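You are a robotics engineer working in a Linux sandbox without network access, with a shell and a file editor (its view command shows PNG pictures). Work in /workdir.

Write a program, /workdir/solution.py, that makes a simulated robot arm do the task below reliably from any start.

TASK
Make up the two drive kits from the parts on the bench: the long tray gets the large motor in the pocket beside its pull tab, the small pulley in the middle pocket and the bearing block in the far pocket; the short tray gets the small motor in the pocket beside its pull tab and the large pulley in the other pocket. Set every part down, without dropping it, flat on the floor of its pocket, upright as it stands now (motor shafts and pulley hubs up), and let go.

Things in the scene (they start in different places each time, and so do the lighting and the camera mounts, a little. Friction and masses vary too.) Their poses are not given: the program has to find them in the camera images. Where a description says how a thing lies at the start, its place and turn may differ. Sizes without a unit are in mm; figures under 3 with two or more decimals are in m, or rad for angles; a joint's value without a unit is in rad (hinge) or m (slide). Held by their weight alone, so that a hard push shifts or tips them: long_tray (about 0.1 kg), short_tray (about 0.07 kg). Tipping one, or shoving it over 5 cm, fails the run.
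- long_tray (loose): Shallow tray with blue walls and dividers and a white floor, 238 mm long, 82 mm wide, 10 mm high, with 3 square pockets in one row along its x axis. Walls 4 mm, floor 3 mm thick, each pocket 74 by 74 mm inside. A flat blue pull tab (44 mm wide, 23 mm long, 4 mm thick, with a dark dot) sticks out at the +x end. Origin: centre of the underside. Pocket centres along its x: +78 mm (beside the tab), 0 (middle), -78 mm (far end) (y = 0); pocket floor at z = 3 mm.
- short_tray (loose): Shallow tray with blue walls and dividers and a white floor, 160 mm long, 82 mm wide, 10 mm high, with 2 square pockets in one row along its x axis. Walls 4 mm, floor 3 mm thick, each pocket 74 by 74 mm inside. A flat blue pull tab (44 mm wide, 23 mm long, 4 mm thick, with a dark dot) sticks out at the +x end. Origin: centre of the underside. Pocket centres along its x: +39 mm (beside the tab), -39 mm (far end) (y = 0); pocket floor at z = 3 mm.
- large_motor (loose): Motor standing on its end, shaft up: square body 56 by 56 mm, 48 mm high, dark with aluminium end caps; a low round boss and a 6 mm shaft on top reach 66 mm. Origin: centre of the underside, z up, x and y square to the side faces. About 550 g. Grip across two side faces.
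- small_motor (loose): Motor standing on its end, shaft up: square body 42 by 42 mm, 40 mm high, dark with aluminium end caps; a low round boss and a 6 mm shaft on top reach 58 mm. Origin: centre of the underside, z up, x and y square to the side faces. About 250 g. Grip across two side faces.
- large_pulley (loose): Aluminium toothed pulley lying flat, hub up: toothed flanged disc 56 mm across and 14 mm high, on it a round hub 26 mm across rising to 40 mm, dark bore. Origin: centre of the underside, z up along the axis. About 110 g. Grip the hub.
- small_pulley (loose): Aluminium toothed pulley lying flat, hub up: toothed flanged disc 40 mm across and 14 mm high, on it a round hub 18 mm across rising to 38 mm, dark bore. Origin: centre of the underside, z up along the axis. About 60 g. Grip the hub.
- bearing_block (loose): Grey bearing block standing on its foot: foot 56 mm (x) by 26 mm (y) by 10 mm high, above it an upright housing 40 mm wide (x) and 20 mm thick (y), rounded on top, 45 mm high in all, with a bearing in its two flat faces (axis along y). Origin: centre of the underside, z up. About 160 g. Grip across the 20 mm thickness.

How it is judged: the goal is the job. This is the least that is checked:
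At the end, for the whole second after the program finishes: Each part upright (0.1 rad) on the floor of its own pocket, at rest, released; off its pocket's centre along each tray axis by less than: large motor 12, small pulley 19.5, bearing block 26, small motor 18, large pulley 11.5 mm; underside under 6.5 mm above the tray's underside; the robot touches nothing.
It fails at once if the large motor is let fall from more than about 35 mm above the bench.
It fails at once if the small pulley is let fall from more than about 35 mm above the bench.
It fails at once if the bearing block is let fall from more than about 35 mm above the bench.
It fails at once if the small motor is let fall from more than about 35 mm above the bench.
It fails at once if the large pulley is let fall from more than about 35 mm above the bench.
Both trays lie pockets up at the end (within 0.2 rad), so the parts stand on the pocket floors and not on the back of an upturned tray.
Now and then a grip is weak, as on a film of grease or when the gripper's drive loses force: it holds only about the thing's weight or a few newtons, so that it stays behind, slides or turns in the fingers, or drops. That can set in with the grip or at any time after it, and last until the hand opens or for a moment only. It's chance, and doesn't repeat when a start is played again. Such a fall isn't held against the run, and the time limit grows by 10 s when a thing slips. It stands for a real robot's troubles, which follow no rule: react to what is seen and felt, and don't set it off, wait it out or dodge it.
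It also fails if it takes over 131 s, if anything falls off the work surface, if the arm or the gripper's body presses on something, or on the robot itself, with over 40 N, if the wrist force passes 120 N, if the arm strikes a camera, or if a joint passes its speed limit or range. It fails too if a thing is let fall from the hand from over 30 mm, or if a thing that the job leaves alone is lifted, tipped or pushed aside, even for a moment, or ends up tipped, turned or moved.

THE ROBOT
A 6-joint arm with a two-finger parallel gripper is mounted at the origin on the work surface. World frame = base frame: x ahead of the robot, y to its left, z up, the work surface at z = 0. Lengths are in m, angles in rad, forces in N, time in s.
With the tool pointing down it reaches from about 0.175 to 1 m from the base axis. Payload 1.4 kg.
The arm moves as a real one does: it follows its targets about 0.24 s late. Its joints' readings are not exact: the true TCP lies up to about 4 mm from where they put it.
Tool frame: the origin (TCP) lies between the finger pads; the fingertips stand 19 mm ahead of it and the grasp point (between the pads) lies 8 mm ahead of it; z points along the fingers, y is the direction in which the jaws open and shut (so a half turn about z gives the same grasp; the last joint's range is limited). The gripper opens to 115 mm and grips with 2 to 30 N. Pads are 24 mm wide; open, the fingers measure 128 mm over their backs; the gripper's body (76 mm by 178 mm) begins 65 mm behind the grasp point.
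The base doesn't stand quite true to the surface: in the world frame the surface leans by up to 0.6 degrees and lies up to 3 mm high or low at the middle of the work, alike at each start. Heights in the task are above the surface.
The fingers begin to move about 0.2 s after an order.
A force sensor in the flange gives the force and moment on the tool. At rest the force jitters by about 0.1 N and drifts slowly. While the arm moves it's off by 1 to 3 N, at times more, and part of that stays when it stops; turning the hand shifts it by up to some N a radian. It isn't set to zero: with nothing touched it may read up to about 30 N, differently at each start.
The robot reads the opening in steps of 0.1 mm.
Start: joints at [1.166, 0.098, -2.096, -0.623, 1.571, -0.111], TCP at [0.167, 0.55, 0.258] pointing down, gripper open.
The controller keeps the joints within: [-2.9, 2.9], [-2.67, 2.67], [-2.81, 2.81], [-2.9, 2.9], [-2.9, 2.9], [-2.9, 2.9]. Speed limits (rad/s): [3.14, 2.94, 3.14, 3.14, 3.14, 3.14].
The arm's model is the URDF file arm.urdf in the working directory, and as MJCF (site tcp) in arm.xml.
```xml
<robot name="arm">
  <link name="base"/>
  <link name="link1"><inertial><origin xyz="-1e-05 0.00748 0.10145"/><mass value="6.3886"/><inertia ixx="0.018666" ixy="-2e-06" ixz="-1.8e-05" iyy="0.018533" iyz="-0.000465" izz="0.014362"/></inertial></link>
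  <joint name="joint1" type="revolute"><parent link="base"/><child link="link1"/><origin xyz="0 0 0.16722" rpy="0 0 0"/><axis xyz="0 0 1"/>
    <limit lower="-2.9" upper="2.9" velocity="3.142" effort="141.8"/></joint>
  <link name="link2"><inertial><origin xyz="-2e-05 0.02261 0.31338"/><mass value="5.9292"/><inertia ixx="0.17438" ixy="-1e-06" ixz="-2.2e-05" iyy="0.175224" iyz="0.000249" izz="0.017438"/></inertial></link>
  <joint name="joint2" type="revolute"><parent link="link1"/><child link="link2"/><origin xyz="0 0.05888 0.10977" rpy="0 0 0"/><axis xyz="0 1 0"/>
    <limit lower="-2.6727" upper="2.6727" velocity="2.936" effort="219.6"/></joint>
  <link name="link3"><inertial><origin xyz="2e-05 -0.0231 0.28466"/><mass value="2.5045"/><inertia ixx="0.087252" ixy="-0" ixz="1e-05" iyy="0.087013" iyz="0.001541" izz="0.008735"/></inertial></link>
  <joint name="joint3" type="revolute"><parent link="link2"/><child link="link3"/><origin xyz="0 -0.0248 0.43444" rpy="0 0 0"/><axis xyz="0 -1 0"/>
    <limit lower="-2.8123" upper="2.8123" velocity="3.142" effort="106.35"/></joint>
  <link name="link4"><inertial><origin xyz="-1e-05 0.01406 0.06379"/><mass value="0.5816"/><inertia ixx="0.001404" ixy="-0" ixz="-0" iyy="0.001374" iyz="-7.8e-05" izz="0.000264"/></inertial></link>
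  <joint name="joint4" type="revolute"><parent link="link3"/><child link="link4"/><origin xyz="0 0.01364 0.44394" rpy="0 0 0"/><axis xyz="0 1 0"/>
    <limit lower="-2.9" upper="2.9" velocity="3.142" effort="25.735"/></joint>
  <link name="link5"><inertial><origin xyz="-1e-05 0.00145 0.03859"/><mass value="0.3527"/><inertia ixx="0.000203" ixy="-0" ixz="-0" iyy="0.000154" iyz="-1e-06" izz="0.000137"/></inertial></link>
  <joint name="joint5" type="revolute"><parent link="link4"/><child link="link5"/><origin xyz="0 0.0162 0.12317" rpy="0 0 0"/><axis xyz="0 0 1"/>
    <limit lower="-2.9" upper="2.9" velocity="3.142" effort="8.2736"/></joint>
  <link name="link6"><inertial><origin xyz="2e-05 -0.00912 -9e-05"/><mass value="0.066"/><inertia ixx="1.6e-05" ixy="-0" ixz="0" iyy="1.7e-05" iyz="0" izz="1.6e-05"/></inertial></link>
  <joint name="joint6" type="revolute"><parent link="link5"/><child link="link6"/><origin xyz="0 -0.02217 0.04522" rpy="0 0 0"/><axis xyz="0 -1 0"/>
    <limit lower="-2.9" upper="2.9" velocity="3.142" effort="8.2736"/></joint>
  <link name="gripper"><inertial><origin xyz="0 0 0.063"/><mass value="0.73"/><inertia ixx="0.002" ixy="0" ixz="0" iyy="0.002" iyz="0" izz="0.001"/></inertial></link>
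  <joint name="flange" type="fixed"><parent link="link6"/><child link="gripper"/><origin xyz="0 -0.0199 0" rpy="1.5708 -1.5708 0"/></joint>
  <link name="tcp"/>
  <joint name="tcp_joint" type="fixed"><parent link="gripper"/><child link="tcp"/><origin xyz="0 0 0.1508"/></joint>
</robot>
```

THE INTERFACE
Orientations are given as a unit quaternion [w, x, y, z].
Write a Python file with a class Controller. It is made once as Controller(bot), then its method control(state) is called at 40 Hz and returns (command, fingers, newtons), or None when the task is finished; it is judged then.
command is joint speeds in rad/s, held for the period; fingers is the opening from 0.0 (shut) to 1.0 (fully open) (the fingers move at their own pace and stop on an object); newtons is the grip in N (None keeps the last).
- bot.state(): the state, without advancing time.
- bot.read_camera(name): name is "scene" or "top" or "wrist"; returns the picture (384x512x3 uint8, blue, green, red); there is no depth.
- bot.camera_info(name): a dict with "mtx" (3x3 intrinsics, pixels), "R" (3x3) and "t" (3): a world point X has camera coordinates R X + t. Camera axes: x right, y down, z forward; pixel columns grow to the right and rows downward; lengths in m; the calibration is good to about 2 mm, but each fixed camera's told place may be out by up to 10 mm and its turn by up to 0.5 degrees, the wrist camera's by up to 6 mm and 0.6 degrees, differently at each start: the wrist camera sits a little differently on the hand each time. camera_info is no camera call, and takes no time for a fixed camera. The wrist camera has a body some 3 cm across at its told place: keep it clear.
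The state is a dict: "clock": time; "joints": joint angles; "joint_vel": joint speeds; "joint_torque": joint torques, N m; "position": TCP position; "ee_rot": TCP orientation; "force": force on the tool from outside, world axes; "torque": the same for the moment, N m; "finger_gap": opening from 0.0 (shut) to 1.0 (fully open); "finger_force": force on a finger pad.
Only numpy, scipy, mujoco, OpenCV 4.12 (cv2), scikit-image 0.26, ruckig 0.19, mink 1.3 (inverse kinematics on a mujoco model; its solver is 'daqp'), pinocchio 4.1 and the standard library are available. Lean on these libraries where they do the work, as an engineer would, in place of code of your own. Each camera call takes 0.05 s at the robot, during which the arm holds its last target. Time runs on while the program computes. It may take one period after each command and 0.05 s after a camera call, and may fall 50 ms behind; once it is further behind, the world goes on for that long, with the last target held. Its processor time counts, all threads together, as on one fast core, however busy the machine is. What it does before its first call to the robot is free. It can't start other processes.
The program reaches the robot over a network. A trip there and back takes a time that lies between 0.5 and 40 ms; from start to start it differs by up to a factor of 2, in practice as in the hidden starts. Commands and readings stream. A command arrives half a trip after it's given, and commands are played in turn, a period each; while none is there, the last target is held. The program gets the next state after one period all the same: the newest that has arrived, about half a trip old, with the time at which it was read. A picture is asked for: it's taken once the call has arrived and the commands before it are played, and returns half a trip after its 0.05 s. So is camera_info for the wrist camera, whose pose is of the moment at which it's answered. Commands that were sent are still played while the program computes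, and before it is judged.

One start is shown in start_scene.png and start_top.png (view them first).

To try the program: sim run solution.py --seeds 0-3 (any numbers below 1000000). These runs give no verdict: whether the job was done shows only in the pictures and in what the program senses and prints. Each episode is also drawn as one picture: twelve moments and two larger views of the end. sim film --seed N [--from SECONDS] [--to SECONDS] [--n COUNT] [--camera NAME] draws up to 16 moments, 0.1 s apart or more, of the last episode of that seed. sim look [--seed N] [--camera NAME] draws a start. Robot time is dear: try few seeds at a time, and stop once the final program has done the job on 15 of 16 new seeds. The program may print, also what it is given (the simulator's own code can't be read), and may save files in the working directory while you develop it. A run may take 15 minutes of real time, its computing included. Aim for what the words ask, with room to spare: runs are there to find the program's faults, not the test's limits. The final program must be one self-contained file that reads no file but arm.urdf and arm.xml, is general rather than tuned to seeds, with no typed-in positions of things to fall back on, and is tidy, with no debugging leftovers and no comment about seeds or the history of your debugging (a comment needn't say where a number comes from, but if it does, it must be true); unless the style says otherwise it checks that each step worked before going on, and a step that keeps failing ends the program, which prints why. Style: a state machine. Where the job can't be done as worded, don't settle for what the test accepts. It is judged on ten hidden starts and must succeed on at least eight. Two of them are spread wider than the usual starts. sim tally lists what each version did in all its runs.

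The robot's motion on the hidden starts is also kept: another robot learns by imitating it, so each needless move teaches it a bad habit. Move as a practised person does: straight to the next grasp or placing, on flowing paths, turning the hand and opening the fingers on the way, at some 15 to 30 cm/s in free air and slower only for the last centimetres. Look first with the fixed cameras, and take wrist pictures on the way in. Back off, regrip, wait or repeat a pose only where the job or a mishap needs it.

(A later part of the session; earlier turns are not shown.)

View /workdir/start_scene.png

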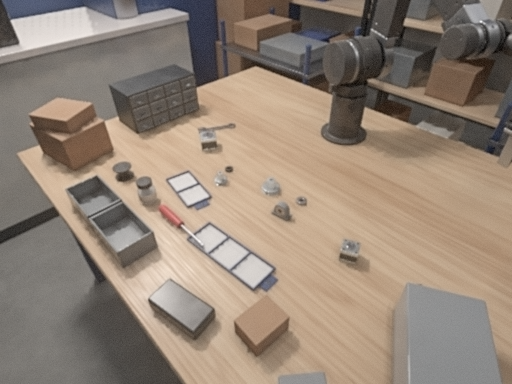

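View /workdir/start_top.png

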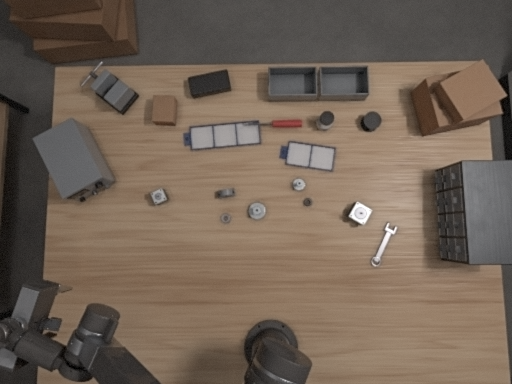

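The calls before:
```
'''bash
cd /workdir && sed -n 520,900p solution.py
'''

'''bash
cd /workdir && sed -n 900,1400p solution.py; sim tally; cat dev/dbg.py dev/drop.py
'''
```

```text

    def find_trays(self, top):
        """Tries each tray's shape, tab at either end, on each broad grey patch, and shares the patches out."""
        def match(shape, x, y, yaw):
            above, pose = best(top.overlap(top.greyness, shape.tops, Pose.upright(x, y, 0, yaw + half), reach=6)
                               for half in (0, np.pi))
            _, pose = best(top.sweep(shape, pose.nudged(rotvec=(0, 0, a)), 0.006) for a in (-0.04, 0, 0.04))
            edges, pose = top.fit(shape, pose, ON_BENCH, radii=(3, 2, 2))
            return (above + edges if above > 0.85 and edges > GOOD_FIT else 0.0), pose

        patches = []
        cores = cv2.erode((top.greyness > 0.6).astype(np.uint8), disc(17))
        for contour in cv2.findContours(cores, cv2.RETR_EXTERNAL, cv2.CHAIN_APPROX_SIMPLE)[0]:
            a, b, c, _ = (top.unproject(corner, 0.01) for corner in cv2.boxPoints(cv2.minAreaRect(contour)))
            middle, side = (a + c) / 2, max(a - b, b - c, key=np.linalg.norm)
            if self.within_reach(middle) and 0.06 < np.linalg.norm(side) < 0.26:
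                patches.append((middle[X], middle[Y], np.arctan2(side[Y], side[X])))
        self.share_out(self.trays, [[match(tray.shape, *patch) for patch in patches] for tray in self.trays])

    @staticmethod
    def share_out(things, matches):
        """Gives each thing a different one of its (score, pose) matches, and keeps its others in reserve."""
        scores = np.array([[score for score, _ in row] for row in matches])
        for i, j in zip(*linear_sum_assignment(scores, maximize=True)):
            if scores[i, j] > 0:
                things[i].pose = matches[i][j][1]
                things[i].other_guesses = [matches[i][k][1] for k in np.argsort(-scores[i]) if k != j and scores[i, k]]

    def find_parts(self, top, scene):
        """Tries each part's shape on each grey blob, from above and from the side, and shares the blobs out."""
        def match(part, spot):
            shape = part.shape
            x, y, _ = top.unproject(spot, shape.tops[0][:, Z].mean())
            above, pose = best(top.overlap(grey, shape.tops, Pose.upright(x, y, 0, yaw)) for yaw in part.yaws(0.27))
            if above < 0.7:
                return 0.0, pose
            edges = top.fit(shape, pose, ON_BENCH, radii=(2, 1))[0]
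            in_scene = scene.contains(scene.project(pose.p))
            side = scene.overlap(scene.standout, shape.solids, pose)[0] if in_scene else 0
            face = top.covered([pose(shape.tops[0])]) > 0
            dullness = np.clip(wood - 0.2 - np.percentile(top.light[face], 25), 0, 0.4) if part.bright else 0
            return above + 0.4 * edges + 0.5 * max(side, 0.75) - 0.4 * dullness, pose

        wood = top.bench_level(top.light)
        on_trays = top.covered([t.pose(face) for t in self.trays for face in t.shape.tops])
        grey = top.greyness * (cv2.dilate(on_trays, disc(3)) == 0)
        blobs = cv2.GaussianBlur(grey, (0, 0), 3.5) - cv2.GaussianBlur(grey, (0, 0), 9)
        rows, columns = np.nonzero((blobs == cv2.dilate(blobs, disc(9))) & (blobs > 0.1))
        spots = [(columns[i], rows[i]) for i in np.argsort(-blobs[rows, columns])]
        spots = [spot for spot in spots if self.within_reach(top.unproject(spot, 0))][:24]
        self.share_out(self.parts, [[match(part, spot) for spot in spots] for part in self.parts])

    def map_clutter(self, top, scene):
        """Heights of everything that is neither a tray nor a part."""
        def not_wood(view):
            reddish = cv2.blur(view.warmth, (3, 3)) > view.bench_level(view.warmth) + 0.2
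            mask = (view.greyness > 0.5) | (view.light < view.bench_level(view.light) - 0.6) | reddish
            return mask.astype(np.uint8)

        known = [t.pose(face) for t in self.trays for face in t.shape.tops]
        known += [part.pose(solid) for part in self.parts for solid in part.shape.solids]
        unknown = cv2.dilate(top.covered(known), disc(5)) == 0
        side = cv2.dilate(cv2.morphologyEx(not_wood(scene), cv2.MORPH_CLOSE, disc(7)), disc(3))
        whole = cv2.morphologyEx(not_wood(top), cv2.MORPH_CLOSE, disc(3)) * unknown
        lids = (top.greyness > 0.75).astype(np.uint8) * unknown
        # Side faces that mirror the wood are missed, so a grey lid counts even where nothing shows beneath it.
        self.clutter = np.maximum(self.carve(top, whole, scene, side, 1), self.carve(top, lids, scene, side, 5))

    def carve(self, top, above, scene, side, overhang):
        """Space carving: a cell is filled up to the height at which both masks still cover it."""
        heights, standing = np.zeros(self.CELLS, np.float32), np.ones(self.CELLS, np.uint8)
        for z in np.arange(0.01, self.TALLEST + MM, 0.01):
            width = z / self.SLENDERNESS * top.K[0, 0] / top.pose.p[Z]
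            standing = cv2.dilate(standing, disc(overhang))
            wide = cv2.morphologyEx(above, cv2.MORPH_OPEN, disc(int(width) | 1))
            for view, mask in ((top, wide), (scene, side)) if z > 0.01 else ((top, wide),):
                back = view.pose.inv
                level = view.K @ np.c_[back.R[:, Y] * self.CELL, back.R[:, X] * self.CELL, back([*self.CORNER, z])]
                standing &= cv2.warpPerspective(mask, level, self.CELLS[::-1], borderValue=1,
                                                flags=cv2.INTER_NEAREST | cv2.WARP_INVERSE_MAP)
            heights[standing > 0] = z
        return heights

    def update(self, thing, pose):
        """Takes a pose from the wrist camera. A first sight also corrects what it has not seen yet."""
        error = pose.p - thing.pose.p + self.bias
        if not thing.seen_close and np.linalg.norm(error) < 0.04:
            self.errors.append(error)
            change = np.mean(self.errors, axis=0) - self.bias
            self.bias = self.bias + change
            for other in self.trays + self.parts:
                if not other.seen_close:
                    other.pose = other.pose.nudged(change)
        for part in self.parts:
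            if part.done and part.tray is thing:
                part.pose = pose @ thing.pose.inv @ part.pose
        thing.pose, thing.seen_close = pose, True

    def draw(self, without=None):
        """Renews the height map, leaving one part out."""
        self.heights = np.roll(self.clutter, np.rint(self.bias[:2] / self.CELL).astype(int), axis=(0, 1))
        solids = [t.pose(t.shape.tops[0]) for t in self.trays]
        solids += [p.pose(solid) for p in self.parts if p is not without for solid in p.shape.solids]
        things = np.zeros_like(self.heights)
        for solid in sorted(solids, key=lambda s: s[:, Z].max()):
            paint(things, ((solid[:, :2] - self.CORNER) / self.CELL)[:, ::-1], solid[:, Z].max() - self.bias[Z])
        self.heights = np.maximum(self.heights, things)

    def floor(self, places, points):
        """For each hand place, the TCP height at which the first of the points (in the tool frame) would touch."""
        places = np.atleast_2d(places)
        upended = np.exp(1j * places[:, PITCH])[:, None] * (points[:, X] - 1j * points[:, Z])
        spots = (places[:, X] + 1j * places[:, Y])[:, None] \
            + np.exp(1j * places[:, YAW])[:, None] * (upended.real - 1j * points[:, Y])
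        rows, columns = (np.rint((values - low) / self.CELL).astype(int).clip(0, count - 1)
                         for values, low, count in zip((spots.real, spots.imag), self.CORNER, self.CELLS))
        return (self.heights[rows, columns] - upended.imag).max(axis=1) + self.bias[Z]


def patch(x, y, z, half_x, half_y, spacing):
    """Points that cover a level rectangle."""
    axes = [np.linspace(c - h, c + h, int(2 * h / spacing) + 2) for c, h in ((x, half_x), (y, half_y))]
    return np.stack(np.meshgrid(*axes, [z]), axis=-1).reshape(-1, 3)


def hand_points(gap, margin):
    """Points on the leading faces of the fingers (and the gap between), the gripper's body and the camera."""
    return np.vstack([patch(0, 0, FINGERTIP, 0.012 + margin, gap / 2 + 0.008 + margin, 0.005),
                      patch(0, 0, -0.057, 0.038 + margin, 0.089 + margin, 0.015),
                      patch(0.081, -0.021, -0.114, 0.015 + margin, 0.015 + margin, 0.015)])


# ---------------------------------------------------------------- the arm

def stroke(change, speed=SPEED, least_time=None):
    """A jerk-limited straight move from rest to rest, as one hand-place offset for each control period."""
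    change = np.asarray(change, float)
    length = max(np.linalg.norm(change[:3]), TURN_RADIUS * np.abs(change[3:]).max(), 1e-6)
    request, path = ruckig.InputParameter(1), ruckig.Trajectory(1)
    request.target_position, request.minimum_duration = [length], least_time
    request.max_velocity, request.max_acceleration, request.max_jerk = [speed], [ACCELERATION], [JERK]
    ruckig.Ruckig(1).calculate(request, path)
    progress = [path.at_time(t)[0][0] / length for t in np.arange(DT, path.duration, DT)]
    return np.outer([*progress, 1], change)


def rise(height, speed=CLIMB, least_time=None):
    return stroke([0, 0, height, 0, 0], speed, least_time)


def sideways(offsets):
    """How far hand-place offsets move a finger sideways."""
    return np.hypot(offsets[..., X], offsets[..., Y]) + 0.05 * np.abs(offsets[..., YAW:]).sum(axis=-1)


def wrist_joint(places):
    """About where the last joint stands at each hand place."""
    x, y = places[..., X], places[..., Y]
    return np.arctan2(y, x) - ARM_OFFSET / np.hypot(x, y) - places[..., YAW]


def stoop(places):
    """How far the hand leans towards the base at each place, which lowers the wrist towards the bench."""
    return np.maximum(np.sin(places[..., PITCH]) * np.cos(wrist_joint(places)), 0)


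def lean_of(held):
    """The hand's lean that brings a part, at this pose in the tool frame, upright."""
    return np.arctan2(held.R[X, Z], -held.R[Z, Z])


class Arm:
    """Plays a plan of hand places, one each period, and remembers what the robot has reported."""

    def __init__(self):
        model = mujoco.MjModel.from_xml_path('arm.xml')
        self.target = mink.Configuration(model)
        self.task = mink.FrameTask('tcp', 'site', position_cost=1.0, orientation_cost=0.05)
        self.limits = [mink.ConfigurationLimit(model),
                       mink.VelocityLimit(model, {model.joint(i).name: 2.4 for i in range(model.njnt)})]
        self.plan = None  # plan[0] is the place last commanded
        self.states = deque(maxlen=20)
        self.opening, self.grip = FULL_GAP, 20

    def sense(self, state):
        self.states.append(state)
        if self.plan is None:
            self.target.update(np.array(state['joints']))
            self.plan = np.array([[*self.hand.p, self.hand.yaw, 0]])

    def command(self):
        self.plan = self.plan[1:] if self.moving else self.plan
        pose = Pose.of_hand(self.plan[0])
        self.task.set_target(mink.SE3.from_rotation_and_translation(mink.SO3.from_matrix(pose.R), pose.p))
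        speeds = mink.solve_ik(self.target, [self.task], DT, 'daqp', damping=1e-9, limits=self.limits)
        self.target.integrate_inplace(speeds, DT)
        return speeds, min(self.opening / FULL_GAP, 1.0), self.grip

    def __getitem__(self, key):
        return self.states[-1][key]

    @property
    def hand(self):
        return Pose(self['position'], Rotation.from_quat(self['ee_rot'], scalar_first=True).as_matrix())

    def hand_at(self, time):
        later = next((i for i, s in enumerate(self.states) if s['clock'] >= time), len(self.states) - 1)
        a, b = self.states[max(later - 1, 0)], self.states[later]
        share = np.clip((time - a['clock']) / max(b['clock'] - a['clock'], 1e-6), 0, 1)
        turns = Rotation.from_quat([a['ee_rot'], b['ee_rot']], scalar_first=True)
        return Pose(np.array([1 - share, share]) @ [a['position'], b['position']],
                    turns.mean([1 - share, share]).as_matrix())

    def force(self, newest=0, oldest=1):
        """The median force over a span of readings, counted back from the latest."""
        return np.median([s['force'] for s in itertools.islice(reversed(self.states), newest, oldest)], axis=0)

    @property
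    def gap(self):
        return self['finger_gap'] * FULL_GAP

    @property
    def speed(self):
        a, b = self.states[-3], self.states[-1]
        return np.linalg.norm(b['position'] - a['position']) / max(b['clock'] - a['clock'], DT)

    @property
    def goal(self):
        return self.plan[-1].copy()

    @property
    def moving(self):
        return len(self.plan) > 1

    def with_stroke(self, offsets, delay=0):
        """The plan as it would be with a stroke added, starting so many periods from now."""
        steps = np.arange(max(len(self.plan), delay + len(offsets) + 1))
        offsets = np.vstack([np.zeros(5), offsets])
        return self.plan[steps.clip(0, len(self.plan) - 1)] + offsets[(steps - delay).clip(0, len(offsets) - 1)]

    def add(self, offsets, delay=0):
        self.plan = self.with_stroke(offsets, delay)

    def brake(self):
        step = self.plan[1] - self.plan[0] if self.moving else np.zeros(5)
        self.plan = self.plan[0] + np.outer(np.cumsum([0, *np.linspace(0.85, 0, 6)]), step)

    def hold_here(self):
        """Takes the target back to the height at which the lagging arm is now, which eases any contact."""
        here = self.plan[0].copy()
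        here[Z] = self['position'][Z]
        self.plan = np.linspace(self.plan[0], here, 3)


# ---------------------------------------------------------------- the job

class State(Enum):
    SURVEY = auto()
    CHOOSE = auto()
    APPROACH = auto()
    GRIP = auto()
    LIFT = auto()
    CARRY = auto()
    PUT_DOWN = auto()
    SET_DOWN = auto()
    RELEASE = auto()
    SEARCH = auto()
    FINISH = auto()
    GIVE_UP = auto()
    STOPPED = auto()


class Controller:
    """Each state is a generator method that yields once per control period and returns the next state."""

    def __init__(self, bot):
        self.bot = bot
        self.arm, self.bench = Arm(), Bench()
        self.wrist = None      # the wrist camera in the tool frame
        self.part = None       # the part being dealt with
        self.held = None       # its pose in the tool frame, while it is gripped
        self.goal = None       # the hand place being made for
        self.bound_for_pocket = True
        self.enter(State.SURVEY)

    def control(self, state):
        self.arm.sense(state)
        interruption = self.watch()
        if interruption:
            self.enter(interruption)
        while self.state is not State.STOPPED:
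            try:
                next(self.steps)
                return self.arm.command()
            except StopIteration as ended:
                self.enter(ended.value)
        return None

    def enter(self, state):
        self.state = state
        self.steps = getattr(self, state.name.lower())() if state is not State.STOPPED else None

    def watch(self):
        """The checks that may cut a state short."""
        if self.held is not None and self.arm.gap < self.part.width - 3 * MM:
            return self.mishap('slipped out of the fingers')
        if self.state in (State.LIFT, State.CARRY) and self.arm['finger_force'] < 0.5 * self.part.grip \
                and not self.near_pocket():
            return self.mishap('the grip has gone weak', State.PUT_DOWN)
        if self.state in (State.APPROACH, State.GRIP) and self.arm.plan[0, Z] < self.arm.hand.p[Z] \
                and len(self.arm.states) > 12 and self.arm.force()[Z] - self.arm.force(4, 12)[Z] > BUMP_FORCE:
            self.arm.hold_here()
            return self.mishap('the hand bumped into something on the way to it')
        return None

    def report(self, text):
        print(f"{self.arm['clock']:5.1f} s  {text}")

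    def mishap(self, text, remedy=State.SEARCH):
        """Notes what went wrong, and returns the state that deals with it."""
        self.report(f'{self.part.name}: {text}')
        self.part.mishaps.append(text)
        if self.held is not None and remedy is State.SEARCH:
            x, y, _ = self.arm.hand_at(self.arm['clock'] - 0.05)(self.held.p)
            self.part.pose = Pose.upright(x, y, self.bench.bias[Z], self.part.pose.yaw)
            self.held = None
        if self.held is None and len(self.part.mishaps) >= MAX_MISHAPS:
            return State.GIVE_UP
        return remedy

    # ------------------------------------------------------------ states

    def survey(self):
        for _ in range(3):
            pictures = {name: self.bot.read_camera(name) for name in ('top', 'scene', 'wrist')}
            infos = {name: self.bot.camera_info(name) for name in pictures}
            top, scene, wrist = (View(pictures[n], i['mtx'], Pose(i['t'], i['R']).inv) for n, i in infos.items())
            missing = self.bench.survey(top, scene)
            wrist = wrist.within(self.arm.hand)
            support, jaws = wrist.fit(OPEN_JAWS, wrist.sweep(OPEN_JAWS, Pose(), 0.012)[1], MOUNT)
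            self.wrist = Camera(wrist.K, jaws.inv @ wrist.pose if support > GOOD_FIT else wrist.pose)
            yield
            if not missing:
                return State.CHOOSE
        self.report(f'stopping: the fixed cameras do not show {", ".join(missing)}')
        return State.STOPPED

    def choose(self):
        """Takes the first part of the shortest round through all that are left."""
        def way(order):
            starts = [self.arm.goal[:2], *(part.seat[:2] for part in order)]
            return sum(np.linalg.norm(part.pose.p[:2] - start) for part, start in zip(order, starts))

        left = [part for part in self.bench.parts if not part.done]
        if not left:
            return State.FINISH
        self.part = min(itertools.permutations(left), key=way)[0]
        yield
        return State.APPROACH

    def approach(self):
        """Travels to above the part and fixes it with the wrist camera on the way in."""
        arm, part = self.arm, self.part
        self.goal = self.plan_grasp()
        yield
        self.bench.draw()
        self.travel(self.goal, self.bench.bias[Z] + VIEW_HEIGHT, hand_points(max(part.opening, arm.gap), 0.012))
        while arm.moving and arm.hand.p[Z] < self.bench.bias[Z] + 0.085:
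            yield
        arm.opening = part.opening
        yield from self.arrive()
        yaws = (0, -0.13, 0.13, -0.26, 0.26) if part.period else (0,)
        guesses = [part.pose.nudged(rotvec=(0, 0, yaw)) for yaw in yaws]
        for _ in range(2):
            view = yield from self.look()
            support, pose = yield from view.locate(part.shape, guesses, 0.015 if self.bench.errors else 0.032, LEVEL)
            if support > GOOD_FIT:
                self.bench.update(part, pose)
                return State.GRIP
            yield from self.settle()
        return self.mishap('is not where it was expected')
```

```text
        return self.mishap('is not where it was expected')

    def grip(self):
        """Comes down around the part, closes, and checks the width between the pads."""
        arm, part = self.arm, self.part
        self.goal = self.plan_grasp(reluctance=3)
        arm.opening = part.opening
        self.bench.draw()
        self.descend(self.goal, hand_points(part.opening, 0.012))
        while arm.moving or (np.linalg.norm(arm.hand.p - self.goal[:3]) > 0.012 and arm.speed > 0.01):
            yield
        arm.opening, arm.grip = 0, part.grip
        for waited in np.arange(0, 1.2, DT):
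            yield
            still = abs(arm.gap - arm.states[-3]['finger_gap'] * FULL_GAP) < 0.3 * MM
            if waited > 0.3 and still and arm['finger_force'] > 1:
                break
        if abs(arm.gap - part.width) > 2.5 * MM:
            return self.mishap(f'the fingers closed to {arm.gap / MM:.1f} mm, which is not its width')
        self.held = self.squared(arm.hand.inv @ part.pose)
        return State.PUT_DOWN if part.toppled else State.LIFT

    def lift(self):
        """Sets off for the pocket, and looks whether the part comes along."""
        start, gripped = self.arm.hand.p[Z], self.held
        self.goal, self.bound_for_pocket = self.plan_seating(), True
        self.carry_to(self.goal)
        for _ in self.settle():
            if self.arm.hand.p[Z] > start + 0.012:
                break
            yield
        view = yield from self.look()
        if not (yield from self.see_held(view)):
            return self.mishap('is not to be seen in the fingers', State.PUT_DOWN)
        slide = self.held.p[Z] - gripped.p[Z]
        if slide > 8 * MM:
            return self.mishap(f'slid {slide / MM:.0f} mm in the fingers', State.PUT_DOWN)
        return State.CARRY

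    def carry(self):
        """Fixes the tray, and the part in the hand, on the way in."""
        part = self.part
        yield from self.arrive()
        for reach in (0.018, 0.035, 0.06):
            view = yield from self.look()
            before = self.held.p[Z]
            if (yield from self.see_held(view)) and self.held.p[Z] > before + 3 * MM:
                self.arm.add(rise(self.held.p[Z] - before))
            if (yield from self.see_tray(view, part.tray, [(part.shape, view.hand @ self.held)], reach)):
                self.goal = self.plan_seating(reluctance=20)
                return State.SET_DOWN
            self.arm.add(rise(0.03))
            yield from self.settle()
        return self.mishap(f'the {part.tray.name} is not where it was expected', State.PUT_DOWN)

    def put_down(self):
        """Takes a badly held or toppled part to the nearest free spot, to stand there and be gripped afresh."""
        self.arm.brake()
        self.goal, self.bound_for_pocket = self.plan_resting(), False
        if sideways(self.goal - self.arm.goal) > 0.03:
            self.carry_to(self.goal)
        yield
        return State.SET_DOWN

    def set_down(self):
        """Lowers the part, slowly for the last millimetres, until it is felt to rest."""
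        arm = self.arm
        self.descend(self.goal + (0, 0, 3 * MM, 0, 0), self.loaded_points(self.part.width, 0.004))
        arm.add(rise(-11 * MM, CREEP), max(len(arm.plan) - 5, 0))
        for _ in self.settle():
            yield
            push = arm.force(0, 2)[Z] - arm.force(5, 13)[Z]
            low = len(arm.plan) * DT < 1 and arm.hand.p[Z] < self.goal[Z] + 4 * MM
            if push > (TOUCH_FORCE if low else BUMP_FORCE):
                arm.hold_here()
                break
        return State.RELEASE

    def release(self):
        """Lets go, and checks how the part stands as the hand starts to rise."""
        arm, part = self.arm, self.part
        left = arm.hand @ self.held
        part.pose, self.held = Pose.upright(*left.p, left.yaw), None
        arm.opening = part.opening
        for _ in range(round(1.0 / DT)):
            yield
            if arm.gap > part.width + 8 * MM:
                break
        else:
            return self.mishap('the fingers do not open', State.GIVE_UP)
        view = yield from self.look()
        if self.bound_for_pocket:
            arm.add(rise(self.bench.bias[Z] + VIEW_HEIGHT - arm.goal[Z]))
            yield from self.see_tray(view, part.tray, [(part.shape, part.pose)])
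        support, pose = yield from view.locate(part.shape, [part.pose], 0.010, LEVEL, ASKEW)
        if support < GOOD_FIT:
            return self.mishap('is not to be seen where it was let go')
        part.pose = pose
        if self.bound_for_pocket:
            return self.book_seated() if part.seated else self.mishap('does not stand right in its pocket')
        if len(part.mishaps) >= MAX_MISHAPS:
            return State.GIVE_UP
        return State.APPROACH if abs(arm.goal[PITCH]) > 0.1 else State.GRIP

    def search(self):
        """Rises above where the part was last known, and looks for it all around."""
        arm, part = self.arm, self.part
        arm.brake()
        arm.opening = max(part.opening, arm.gap)
        for height, reach in ((0.16, 0.07), (0.24, 0.12)):
            self.bench.draw()
            self.goal = np.array([*part.middle[:2], 0, arm.goal[YAW], 0])
            self.travel(self.goal, height, hand_points(arm.opening, 0.012), glide=False)
            while arm.moving and arm.hand.p[Z] < 0.11:
                yield
            arm.opening = FULL_GAP  # out of the camera's way
            yield from self.settle()
            view = yield from self.look()
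            yield from self.check_neighbours(view)
            support, pose = yield from self.see_fallen(view, reach)
            if support > GOOD_FIT + 0.05:
                self.bench.update(part, pose)
                return self.book_seated() if part.seated else State.GRIP
        if part.seen_close or not part.other_guesses:
            return self.mishap('cannot be found', State.GIVE_UP)
        part.pose = part.other_guesses.pop(0).nudged(self.bench.bias)
        return State.APPROACH

    def finish(self):
        yield from self.withdraw()
        self.report('both kits are made up')
        return State.STOPPED

    def give_up(self):
        self.arm.opening = self.part.opening
        yield from self.settle()
        yield from self.withdraw()
        self.report(f'stopping, the job is not done. {self.part.name}: {self.part.mishaps[-1]}')
        return State.STOPPED

    def book_seated(self):
        self.part.done = True
        x, y, _ = self.part.seat_error / MM
        self.report(f'{self.part.name}: seated, {x:+.1f} and {y:+.1f} mm off the centre')
        return State.CHOOSE

    # ------------------------------------------------------------ seeing

    def look(self):
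        gap, image = self.arm.gap, self.bot.read_camera('wrist')
        self.arm.sense(self.bot.state())
        hand = self.arm.hand_at(self.arm['clock'] - PICTURE_AGE)
        fingers = [(shape, hand @ Pose((0, side * gap / 2, 0))) for side, shape in FINGERS.items()]
        view = View(image, self.wrist.K, hand @ self.wrist.pose, fingers)
        view.hand = hand
        yield
        return view

    def see_tray(self, view, tray, screens, reach=0.018):
        view = copy.copy(view)
        view.screens = [*view.screens, *screens, *((p.shape, p.pose) for p in self.bench.parts if p.done)]
        turns = 1 if reach < 0.02 else 12
        guesses = [tray.pose.nudged(rotvec=(0, 0, a)) for a in np.r_[0, 0.02 * np.arange(-turns, turns + 1)]]
        support, pose = yield from view.locate(tray.shape, guesses, reach, LEVEL, keep=1)
        if support > GOOD_FIT:
            self.bench.update(tray, pose)
        return support > GOOD_FIT

    def check_neighbours(self, view):
        """After a fall: looks again at the trays and the seated parts near it, which may have been knocked."""
        def near(thing):
            return np.linalg.norm(thing.pose(thing.shape.corners) - self.part.middle, axis=1).min() < 0.1

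        for tray in filter(near, self.bench.trays):
            yield from self.see_tray(view, tray, [], reach=0.035)
        for part in [p for p in self.bench.parts if p.done and near(p)]:
            support, pose = yield from view.locate(part.shape, [part.pose], 0.02, LEVEL, ASKEW)
            if support > GOOD_FIT:
                part.pose = pose
                part.done = part.seated

    def see_fallen(self, view, reach):
        """Looks for the part among the edges that nothing else accounts for, whichever way up it has landed."""
        def evidence(pose, above=-np.inf):
            points, pixels, normals = rest.edges(shape, pose)
            if len(points) < rest.FEW_POINTS:
                return -np.inf
            gaps, strength = rest.nearest_edges(pixels, normals, 2)
            return np.sum((strength * (np.abs(gaps) < 1.5) - 0.25)[pose.inv(points)[:, Z] > above])

        part, shape, z = self.part, self.part.shape, self.bench.bias[Z]
        known = [*view.screens, *((t.shape, t.pose) for t in self.bench.trays + self.bench.parts if t is not part)]
        unknown = cv2.dilate(view.covered(pose(s) for other, pose in known for s in other.solids), disc(7)) == 0
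        grey = (cv2.blur(view.warmth, (3, 3)) < 0.5 * np.percentile(view.warmth[::4, ::4], 70)) & unknown
        rest, metal = view.keeping(unknown), view.keeping(unknown & (cv2.dilate(grey.astype(np.uint8), disc(9)) > 0))

        swept = yield from metal.sweep_all(shape, part.landings(part.middle, z, upright=True), reach)
        level = yield from rest.locate(shape, swept[:4], 0.012, LEVEL)
        if level[0] > 0.62:
            return view.fit(shape, level[1], LEVEL)
        swept, fits = (yield from metal.sweep_all(shape, part.landings(part.middle, z), reach)), [level[1]]
        for _ in range(2):
            middle = swept[0](MIDDLE)
            poses = yield from rest.sweep_all(shape, part.landings(middle, z), 0.014)
            fits += [rest.fit(shape, pose, ASKEW, radii=(5, 5, 4, 3, 2, 2))[1] for pose in poses[:16]]
            swept = [pose for pose in swept if np.linalg.norm(pose(MIDDLE) - middle) > 0.02] or swept
        pose = max(fits, key=evidence)
        if pose.tilt > TOPPLED and part.period == np.pi / 2:  # a lying motor's ends differ only by the shaft
            flipped = Pose(pose(MIDDLE), turn((0, 0, np.pi)) @ pose.R) @ Pose(-MIDDLE)
            flipped = rest.fit(shape, rest.sweep(shape, flipped, 0.008)[1], ASKEW)[1]
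            pose = max(pose, flipped, key=lambda end: evidence(end, above=shape.tops[0][0, Z] + 3 * MM))
        support, pose = view.fit(shape, pose, ASKEW)
        if pose.tilt < 0.3:
            level = yield from view.locate(shape, [Pose.upright(*pose(MIDDLE)[:2], z, pose.yaw)], 0.008, LEVEL)
            if level[0] > support - 0.04:
                return level
        return support, pose

    def see_held(self, view):
        """Measures the part's pose in the hand, allowing for its having slid or swung between the pads."""
        view, shape = view.within(view.hand), self.part.shape
        support, pose = yield from view.locate(shape, [self.held], 0.004, SLID, SWUNG)
        if support < GOOD_FIT + 0.1:
            guesses = [Pose((0, 0, slide), turn((0, swing, 0))) @ self.held
                       for slide in np.arange(0, 0.031, 0.005) for swing in (0, -0.2, 0.2)]
            moved = yield from view.locate(shape, guesses, 0.008, SLID, SWUNG, keep=3)
            support, pose = moved if moved[0] > support + 0.05 else (support, pose)
        if support > GOOD_FIT:
            self.held = pose
        return support > GOOD_FIT

    def squared(self, pose):
        """A pose in the tool frame as the closing jaws leave it: centred, and square to the pads."""
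        level = turn((0, -lean_of(pose), 0)) @ np.diag([1, -1, -1])
        yaw = Pose(R=level.T @ pose.R).yaw
        return Pose(pose.p * (1, 0, 1), level @ turn((0, 0, yaw - wrap(yaw, np.pi / 2) * bool(self.part.period))))

    # ------------------------------------------------------------ planning

    def arrive(self):
        """Waits until the hand is nearly above its goal, and so slow enough for a sharp picture."""
        for _ in self.settle():
            hand, goal = self.arm.hand, self.arm.goal
            away = np.linalg.norm(hand.p[:2] - goal[:2]) + 0.08 * abs(wrap(hand.yaw - goal[YAW]))
            if away < 0.018 and hand.p[Z] > goal[Z] - 5 * MM:
                return
            yield

    def near_pocket(self):
        return np.linalg.norm(self.arm.plan[0, :2] - self.part.seat[:2]) < 0.05

    def settle(self):
        while self.arm.moving:
            yield
        for _ in range(round(ARM_LAG / DT)):
            yield

    def withdraw(self):
        self.arm.add(rise(max(self.bench.bias[Z] + VIEW_HEIGHT - self.arm.goal[Z], 0)))
        yield from self.settle()

    def crowding(self, places):
        """For each hand place, a cost that grows as the open hand comes closer to other things."""
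        cost = 0
        for margin, weight in ((0, 20), (0.005, 4), (0.012, 1)):
            excess = self.bench.floor(places, hand_points(self.part.opening, margin)) + 3 * MM - places[:, Z]
            cost = cost + weight * (excess > 0) * (1 + excess / 0.1)
        return cost

    def cheapest(self, places, cost, reluctance):
        """The hand place with the least cost, adding that of crowding and of turning the wrist."""
        wrist = wrist_joint(places)
        cost = cost + self.crowding(places) + reluctance * np.abs(places[:, YAW] - self.arm.goal[YAW])
        return places[(cost + 0.25 * wrist ** 2 + 1000 * (np.abs(wrist) > WRIST_TURN)).argmin()]

    @staticmethod
    def hand_yaws(xy, yaw, period):
        """The hand's turns that are square to a thing at xy and within the wrist's range."""
        yaws = yaw + np.arange(-2 * np.pi, 2 * np.pi, period or np.pi / 12)
        return yaws[np.abs(wrist_joint(np.array([*xy[:2], 0, 0, 0])) - yaws) < WRIST_TURN]

    def plan_grasp(self, reluctance=1):
        """The hand place for gripping the part: low on it, clear of other things, and with little turning.

        The hand leans with a leaning part. For a toppled one it leans about half as far, so that leaning as far
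        the other way stands the part up.
        """
        part, axis = self.part, self.part.pose.R[:, Z]
        self.bench.draw(without=part)
        part.width = part.widths[int(part.toppled)]
        if part.toppled or (not part.period and part.pose.tilt > 0.1):
            yaws = self.hand_yaws(part.middle, np.arctan2(axis[Y], axis[X]), np.pi)
        else:
            yaws = self.hand_yaws(part.middle, part.pose.yaw if part.period else self.arm.goal[YAW], part.period)
        tips = part.pose((0, 0, part.tips[0] + 7 * MM * part.toppled))
        extras = np.array([0, 4, 8, 12]) * MM if part.toppled else part.tips - part.tips[0]
        places = []
        for yaw in yaws:
            lean = -np.arctan2(axis[X] * np.cos(yaw) + axis[Y] * np.sin(yaw), axis[Z]) * (part.pose.tilt > 0.1)
            if part.toppled:
                lean = np.sign(lean) * (0.8 - 0.3 * stoop(np.array([*tips, yaw, np.sign(lean) * 0.8])))
            tcp = tips - Pose.of_hand([0, 0, 0, yaw, lean])((0, 0, FINGERTIP))
            places += [[*tcp[:2], tcp[Z] + extra, yaw, lean] for extra in extras]
        return self.cheapest(np.array(places), 80 * np.tile(extras, len(yaws)), reluctance)

    def standing_places(self, spots, yaws):
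        """The hand places that stand the held part upright on each spot, with each turn of the hand."""
        lean = np.clip(lean_of(self.held), -MAX_LEAN, MAX_LEAN)
        lean = lean if abs(lean) > 0.06 else 0.0
        offsets = [Pose.of_hand([0, 0, 0, yaw, lean])(self.held.p) for yaw in yaws]
        return np.array([[*(spot - offset), yaw, lean] for spot in spots for yaw, offset in zip(yaws, offsets)])

    def plan_seating(self, reluctance=1):
        """The hand place that stands the held part in the middle of its pocket, square to the tray."""
        part = self.part
        self.bench.draw(without=part)
        square = (part.tray.pose.yaw, np.pi / 2) if part.period else (self.arm.goal[YAW], 0)
        return self.cheapest(self.standing_places([part.seat], self.hand_yaws(part.seat, *square)), 0, reluctance)

    def plan_resting(self):
        """The hand place that stands the held part where it was taken from, if near, or on bare bench nearby."""
        part, here = self.part, self.arm.goal
        self.bench.draw(without=part)
        if part.pose.tilt < 0.1 and np.linalg.norm(here[:2] - part.pose.p[:2]) < 0.03:
            return self.standing_places([part.pose.p], [here[YAW]])[0]
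        spots = patch(*here[:2], self.bench.bias[Z], 0.15, 0.15, 0.03)
        spots = spots[np.abs(np.hypot(spots[:, X], spots[:, Y]) - 0.5) < 0.2]
        places = self.standing_places(spots, self.hand_yaws(here, here[YAW], np.pi / 3) if part.toppled else [here[YAW]])
        under = self.bench.floor(places, self.load_points(0.015)) - places[:, Z]
        cost = 50 * (under > under.min() + 3 * MM) + 30 * np.linalg.norm(places[:, :2] - here[:2], axis=1)
        cost += 30 * stoop(places)
        shortlist = cost.argsort()[:120]
        return self.cheapest(places[shortlist], cost[shortlist], 1)

    def load_points(self, margin):
        """Points on the held part's underside and corners, in the tool frame."""
        corners = self.part.shape.corners
        return self.held(np.vstack([patch(0, 0, 0, *(corners[:, :2].max(axis=0) + margin), 0.006), corners]))

    def loaded_points(self, gap, margin):
        return np.vstack([hand_points(gap, margin), self.load_points(margin)])

    def carry_to(self, goal):
        self.travel(goal, goal[Z] + CARRY_HEIGHT, self.loaded_points(self.part.width, 0.010))

    def travel(self, goal, least_height, points, glide=True):
        """Arcs up, across and down to just above the goal, the strokes overlapping as far as is clear."""
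        arm = self.arm
        across = stroke((goal - arm.goal) * (1, 1, 0, 1, 1))
        floor = self.bench.floor(arm.goal + across, points) + 0.010
        gate, cruise = floor[-1] + 2 * MM, max(least_height, floor.max() + 0.010)
        arm.add(rise(cruise - arm.goal[Z]))
        floor[sideways(across) < 2 * MM] = -np.inf
        delay = next(d for d in range(len(arm.plan) + 1)
                     if (arm.with_stroke(across, d)[d + 1:d + 1 + len(across), Z] >= floor).all())
        arm.add(across, delay)
        if cruise > max(least_height, gate) + 0.02:
            self.sink(rise(max(least_height, gate) - cruise, 0.13), points)
        if glide:
            self.sink(rise(gate - arm.goal[Z], least_time=GLIDE_TIME), points,
                      delay + max(len(across) - round(GLIDE_LEAD / DT), 0))

    def descend(self, goal, points):
        """Steers to the goal and comes down on it."""
        self.arm.add(stroke((goal - self.arm.goal) * (1, 1, 0, 1, 1)))
        self.sink(rise(goal[Z] - self.arm.goal[Z]), points)

    def sink(self, down, points, earliest=0):
        """Adds a stroke downwards, as early as is clear until the hand is right above the end of its plan."""
        arm = self.arm
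        floor = np.minimum(self.bench.floor(arm.plan, points) + 0.008, arm.plan[:, Z])
        floor[sideways(arm.plan - arm.goal) < 2 * MM] = -np.inf
        delay = next(d for d in itertools.count(earliest) if (arm.with_stroke(down, d)[:len(floor), Z] >= floor).all())
        arm.add(down, delay)
version 1, dev/probe.py: 2 runs, on seeds 0-1; peak wrist force 1 N, highest fall 0 mm, largest shift of a thing to be left alone 0 mm
version 2, dev/snap.py: 12 runs, on seeds 12-17,32-37; peak wrist force 0 N, highest fall 0 mm, largest shift of a thing to be left alone 0 mm
version 3, dev/dbg.py: 5 runs, on seeds 0-3; peak wrist force 15 N, highest fall 0 mm, largest shift of a thing to be left alone 0 mm
version 4, dev/dbg.py: 8 runs, on seeds 3,7,12,20,28,32,34; peak wrist force 43 N, highest fall 1 mm, largest shift of a thing to be left alone 0 mm
version 5, dev/drop.py: 5 runs, on seeds 5,9-10; peak wrist force 34 N, highest fall 48 mm, largest shift of a thing to be left alone 0 mm
The program as it stands hasn't run.
import sys,os,time,pickle
sys.path.insert(0,'/workdir')
import numpy as np, cv2
import solution as S
REC=[]
_loc=S.View.locate
def locate(self,shape,guesses,reach,*a,**k):
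    r=yield from _loc(self,shape,guesses,reach,*a,**k)
    REC.append(dict(pic=self.idx,px=self.edges(shape,r[1])[1],support=r[0],p=r[1].p,R=r[1].R,g=guesses[0].p,gR=guesses[0].R,cam=(self.pose.p,self.pose.R),name=NAMES.get(id(shape)),n=len(guesses)))
    return r
S.View.locate=locate
NAMES={}
class Bot:
    def __init__(s,b): s.b=b; s.pics=[]
    def read_camera(s,n):
        im=s.b.read_camera(n); s.pics.append(dict(name=n,im=im,st=s.b.state(),state=s.c.state.name)); return im
    def camera_info(s,n):
        i=s.b.camera_info(n); s.info=getattr(s,'info',{}); s.info[n]=i; return i
    def state(s): return s.b.state()
class Controller(S.Controller):
    def __init__(s,bot):
        b=Bot(bot); b.c=s; super().__init__(b); s.log=[]; s.tag='%08d'%(int(time.time()*1000)%10**8)+'_%d'%os.getpid(); s.saved=0
        for t in s.bench.parts+s.bench.trays: NAMES[id(t.shape)]=t.name
    def look(s):
        v=yield from super().look(); v.idx=len(s.bot.pics)-1; s.bot.pics[-1]['hand']=(v.hand.p,v.hand.R); return v
    def see_fallen(s,view,reach):
        r=yield from super().see_fallen(view,reach)
        REC.append(dict(pic=view.idx,px=view.edges(s.part.shape,r[1])[1],support=r[0],p=r[1].p,R=r[1].R,g=s.part.pose.p,gR=s.part.pose.R,cam=(view.pose.p,view.pose.R),name=s.part.name,n=0))
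        print('   found %.2f tilt %.2f'%(r[0],r[1].tilt)); return r
    def save(s):
        pickle.dump(dict(log=s.log,pics=s.bot.pics,rec=REC,info=s.bot.info,mount=(s.wrist.pose.p,s.wrist.pose.R)),open(f'/workdir/data/run_{s.tag}.pkl','wb'))
    def mishap(s,*a,**k):
        r=super().mishap(*a,**k); return r
    def control(s,st):
        if not s.log: print('tag',s.tag)
        t=time.process_time()
        try: r=super().control(st)
        except Exception:
            s.save(); raise
        s.log.append(dict(st=st,state=s.state.name,plan=s.arm.plan[0].copy(),goal=s.goal,cpu=time.process_time()-t,part=s.part and s.part.name,op=s.arm.opening))
        if r is None: s.save()
        return r
import sys;sys.path.insert(0,'/workdir/dev')
import dbg, numpy as np
class Controller(dbg.Controller):
    """Development only: lets each part go once, somewhere in mid-carry."""
    def control(s,st):
        r=super().control(st)
        if not hasattr(s,'rng'): s.rng=np.random.default_rng(); s.dropped=set(); s.n=0; s.when=s.rng.uniform(.3,.9); s.d0=None
        if r is None: return r
        if s.state.name=='CARRY' and s.part.name not in s.dropped:
            d=np.linalg.norm(s.arm.plan[0,:2]-s.goal[:2]); s.d0=s.d0 or d
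            if d<s.d0*(1-s.when): s.dropped.add(s.part.name); s.n=8; s.d0=None; s.when=s.rng.uniform(.3,.9); print('inject',round(st['clock'],1),s.part.name)
        if s.n>0: s.n-=1; return r[0],(s.part.width+.001)/.115,r[2]
        return r
```

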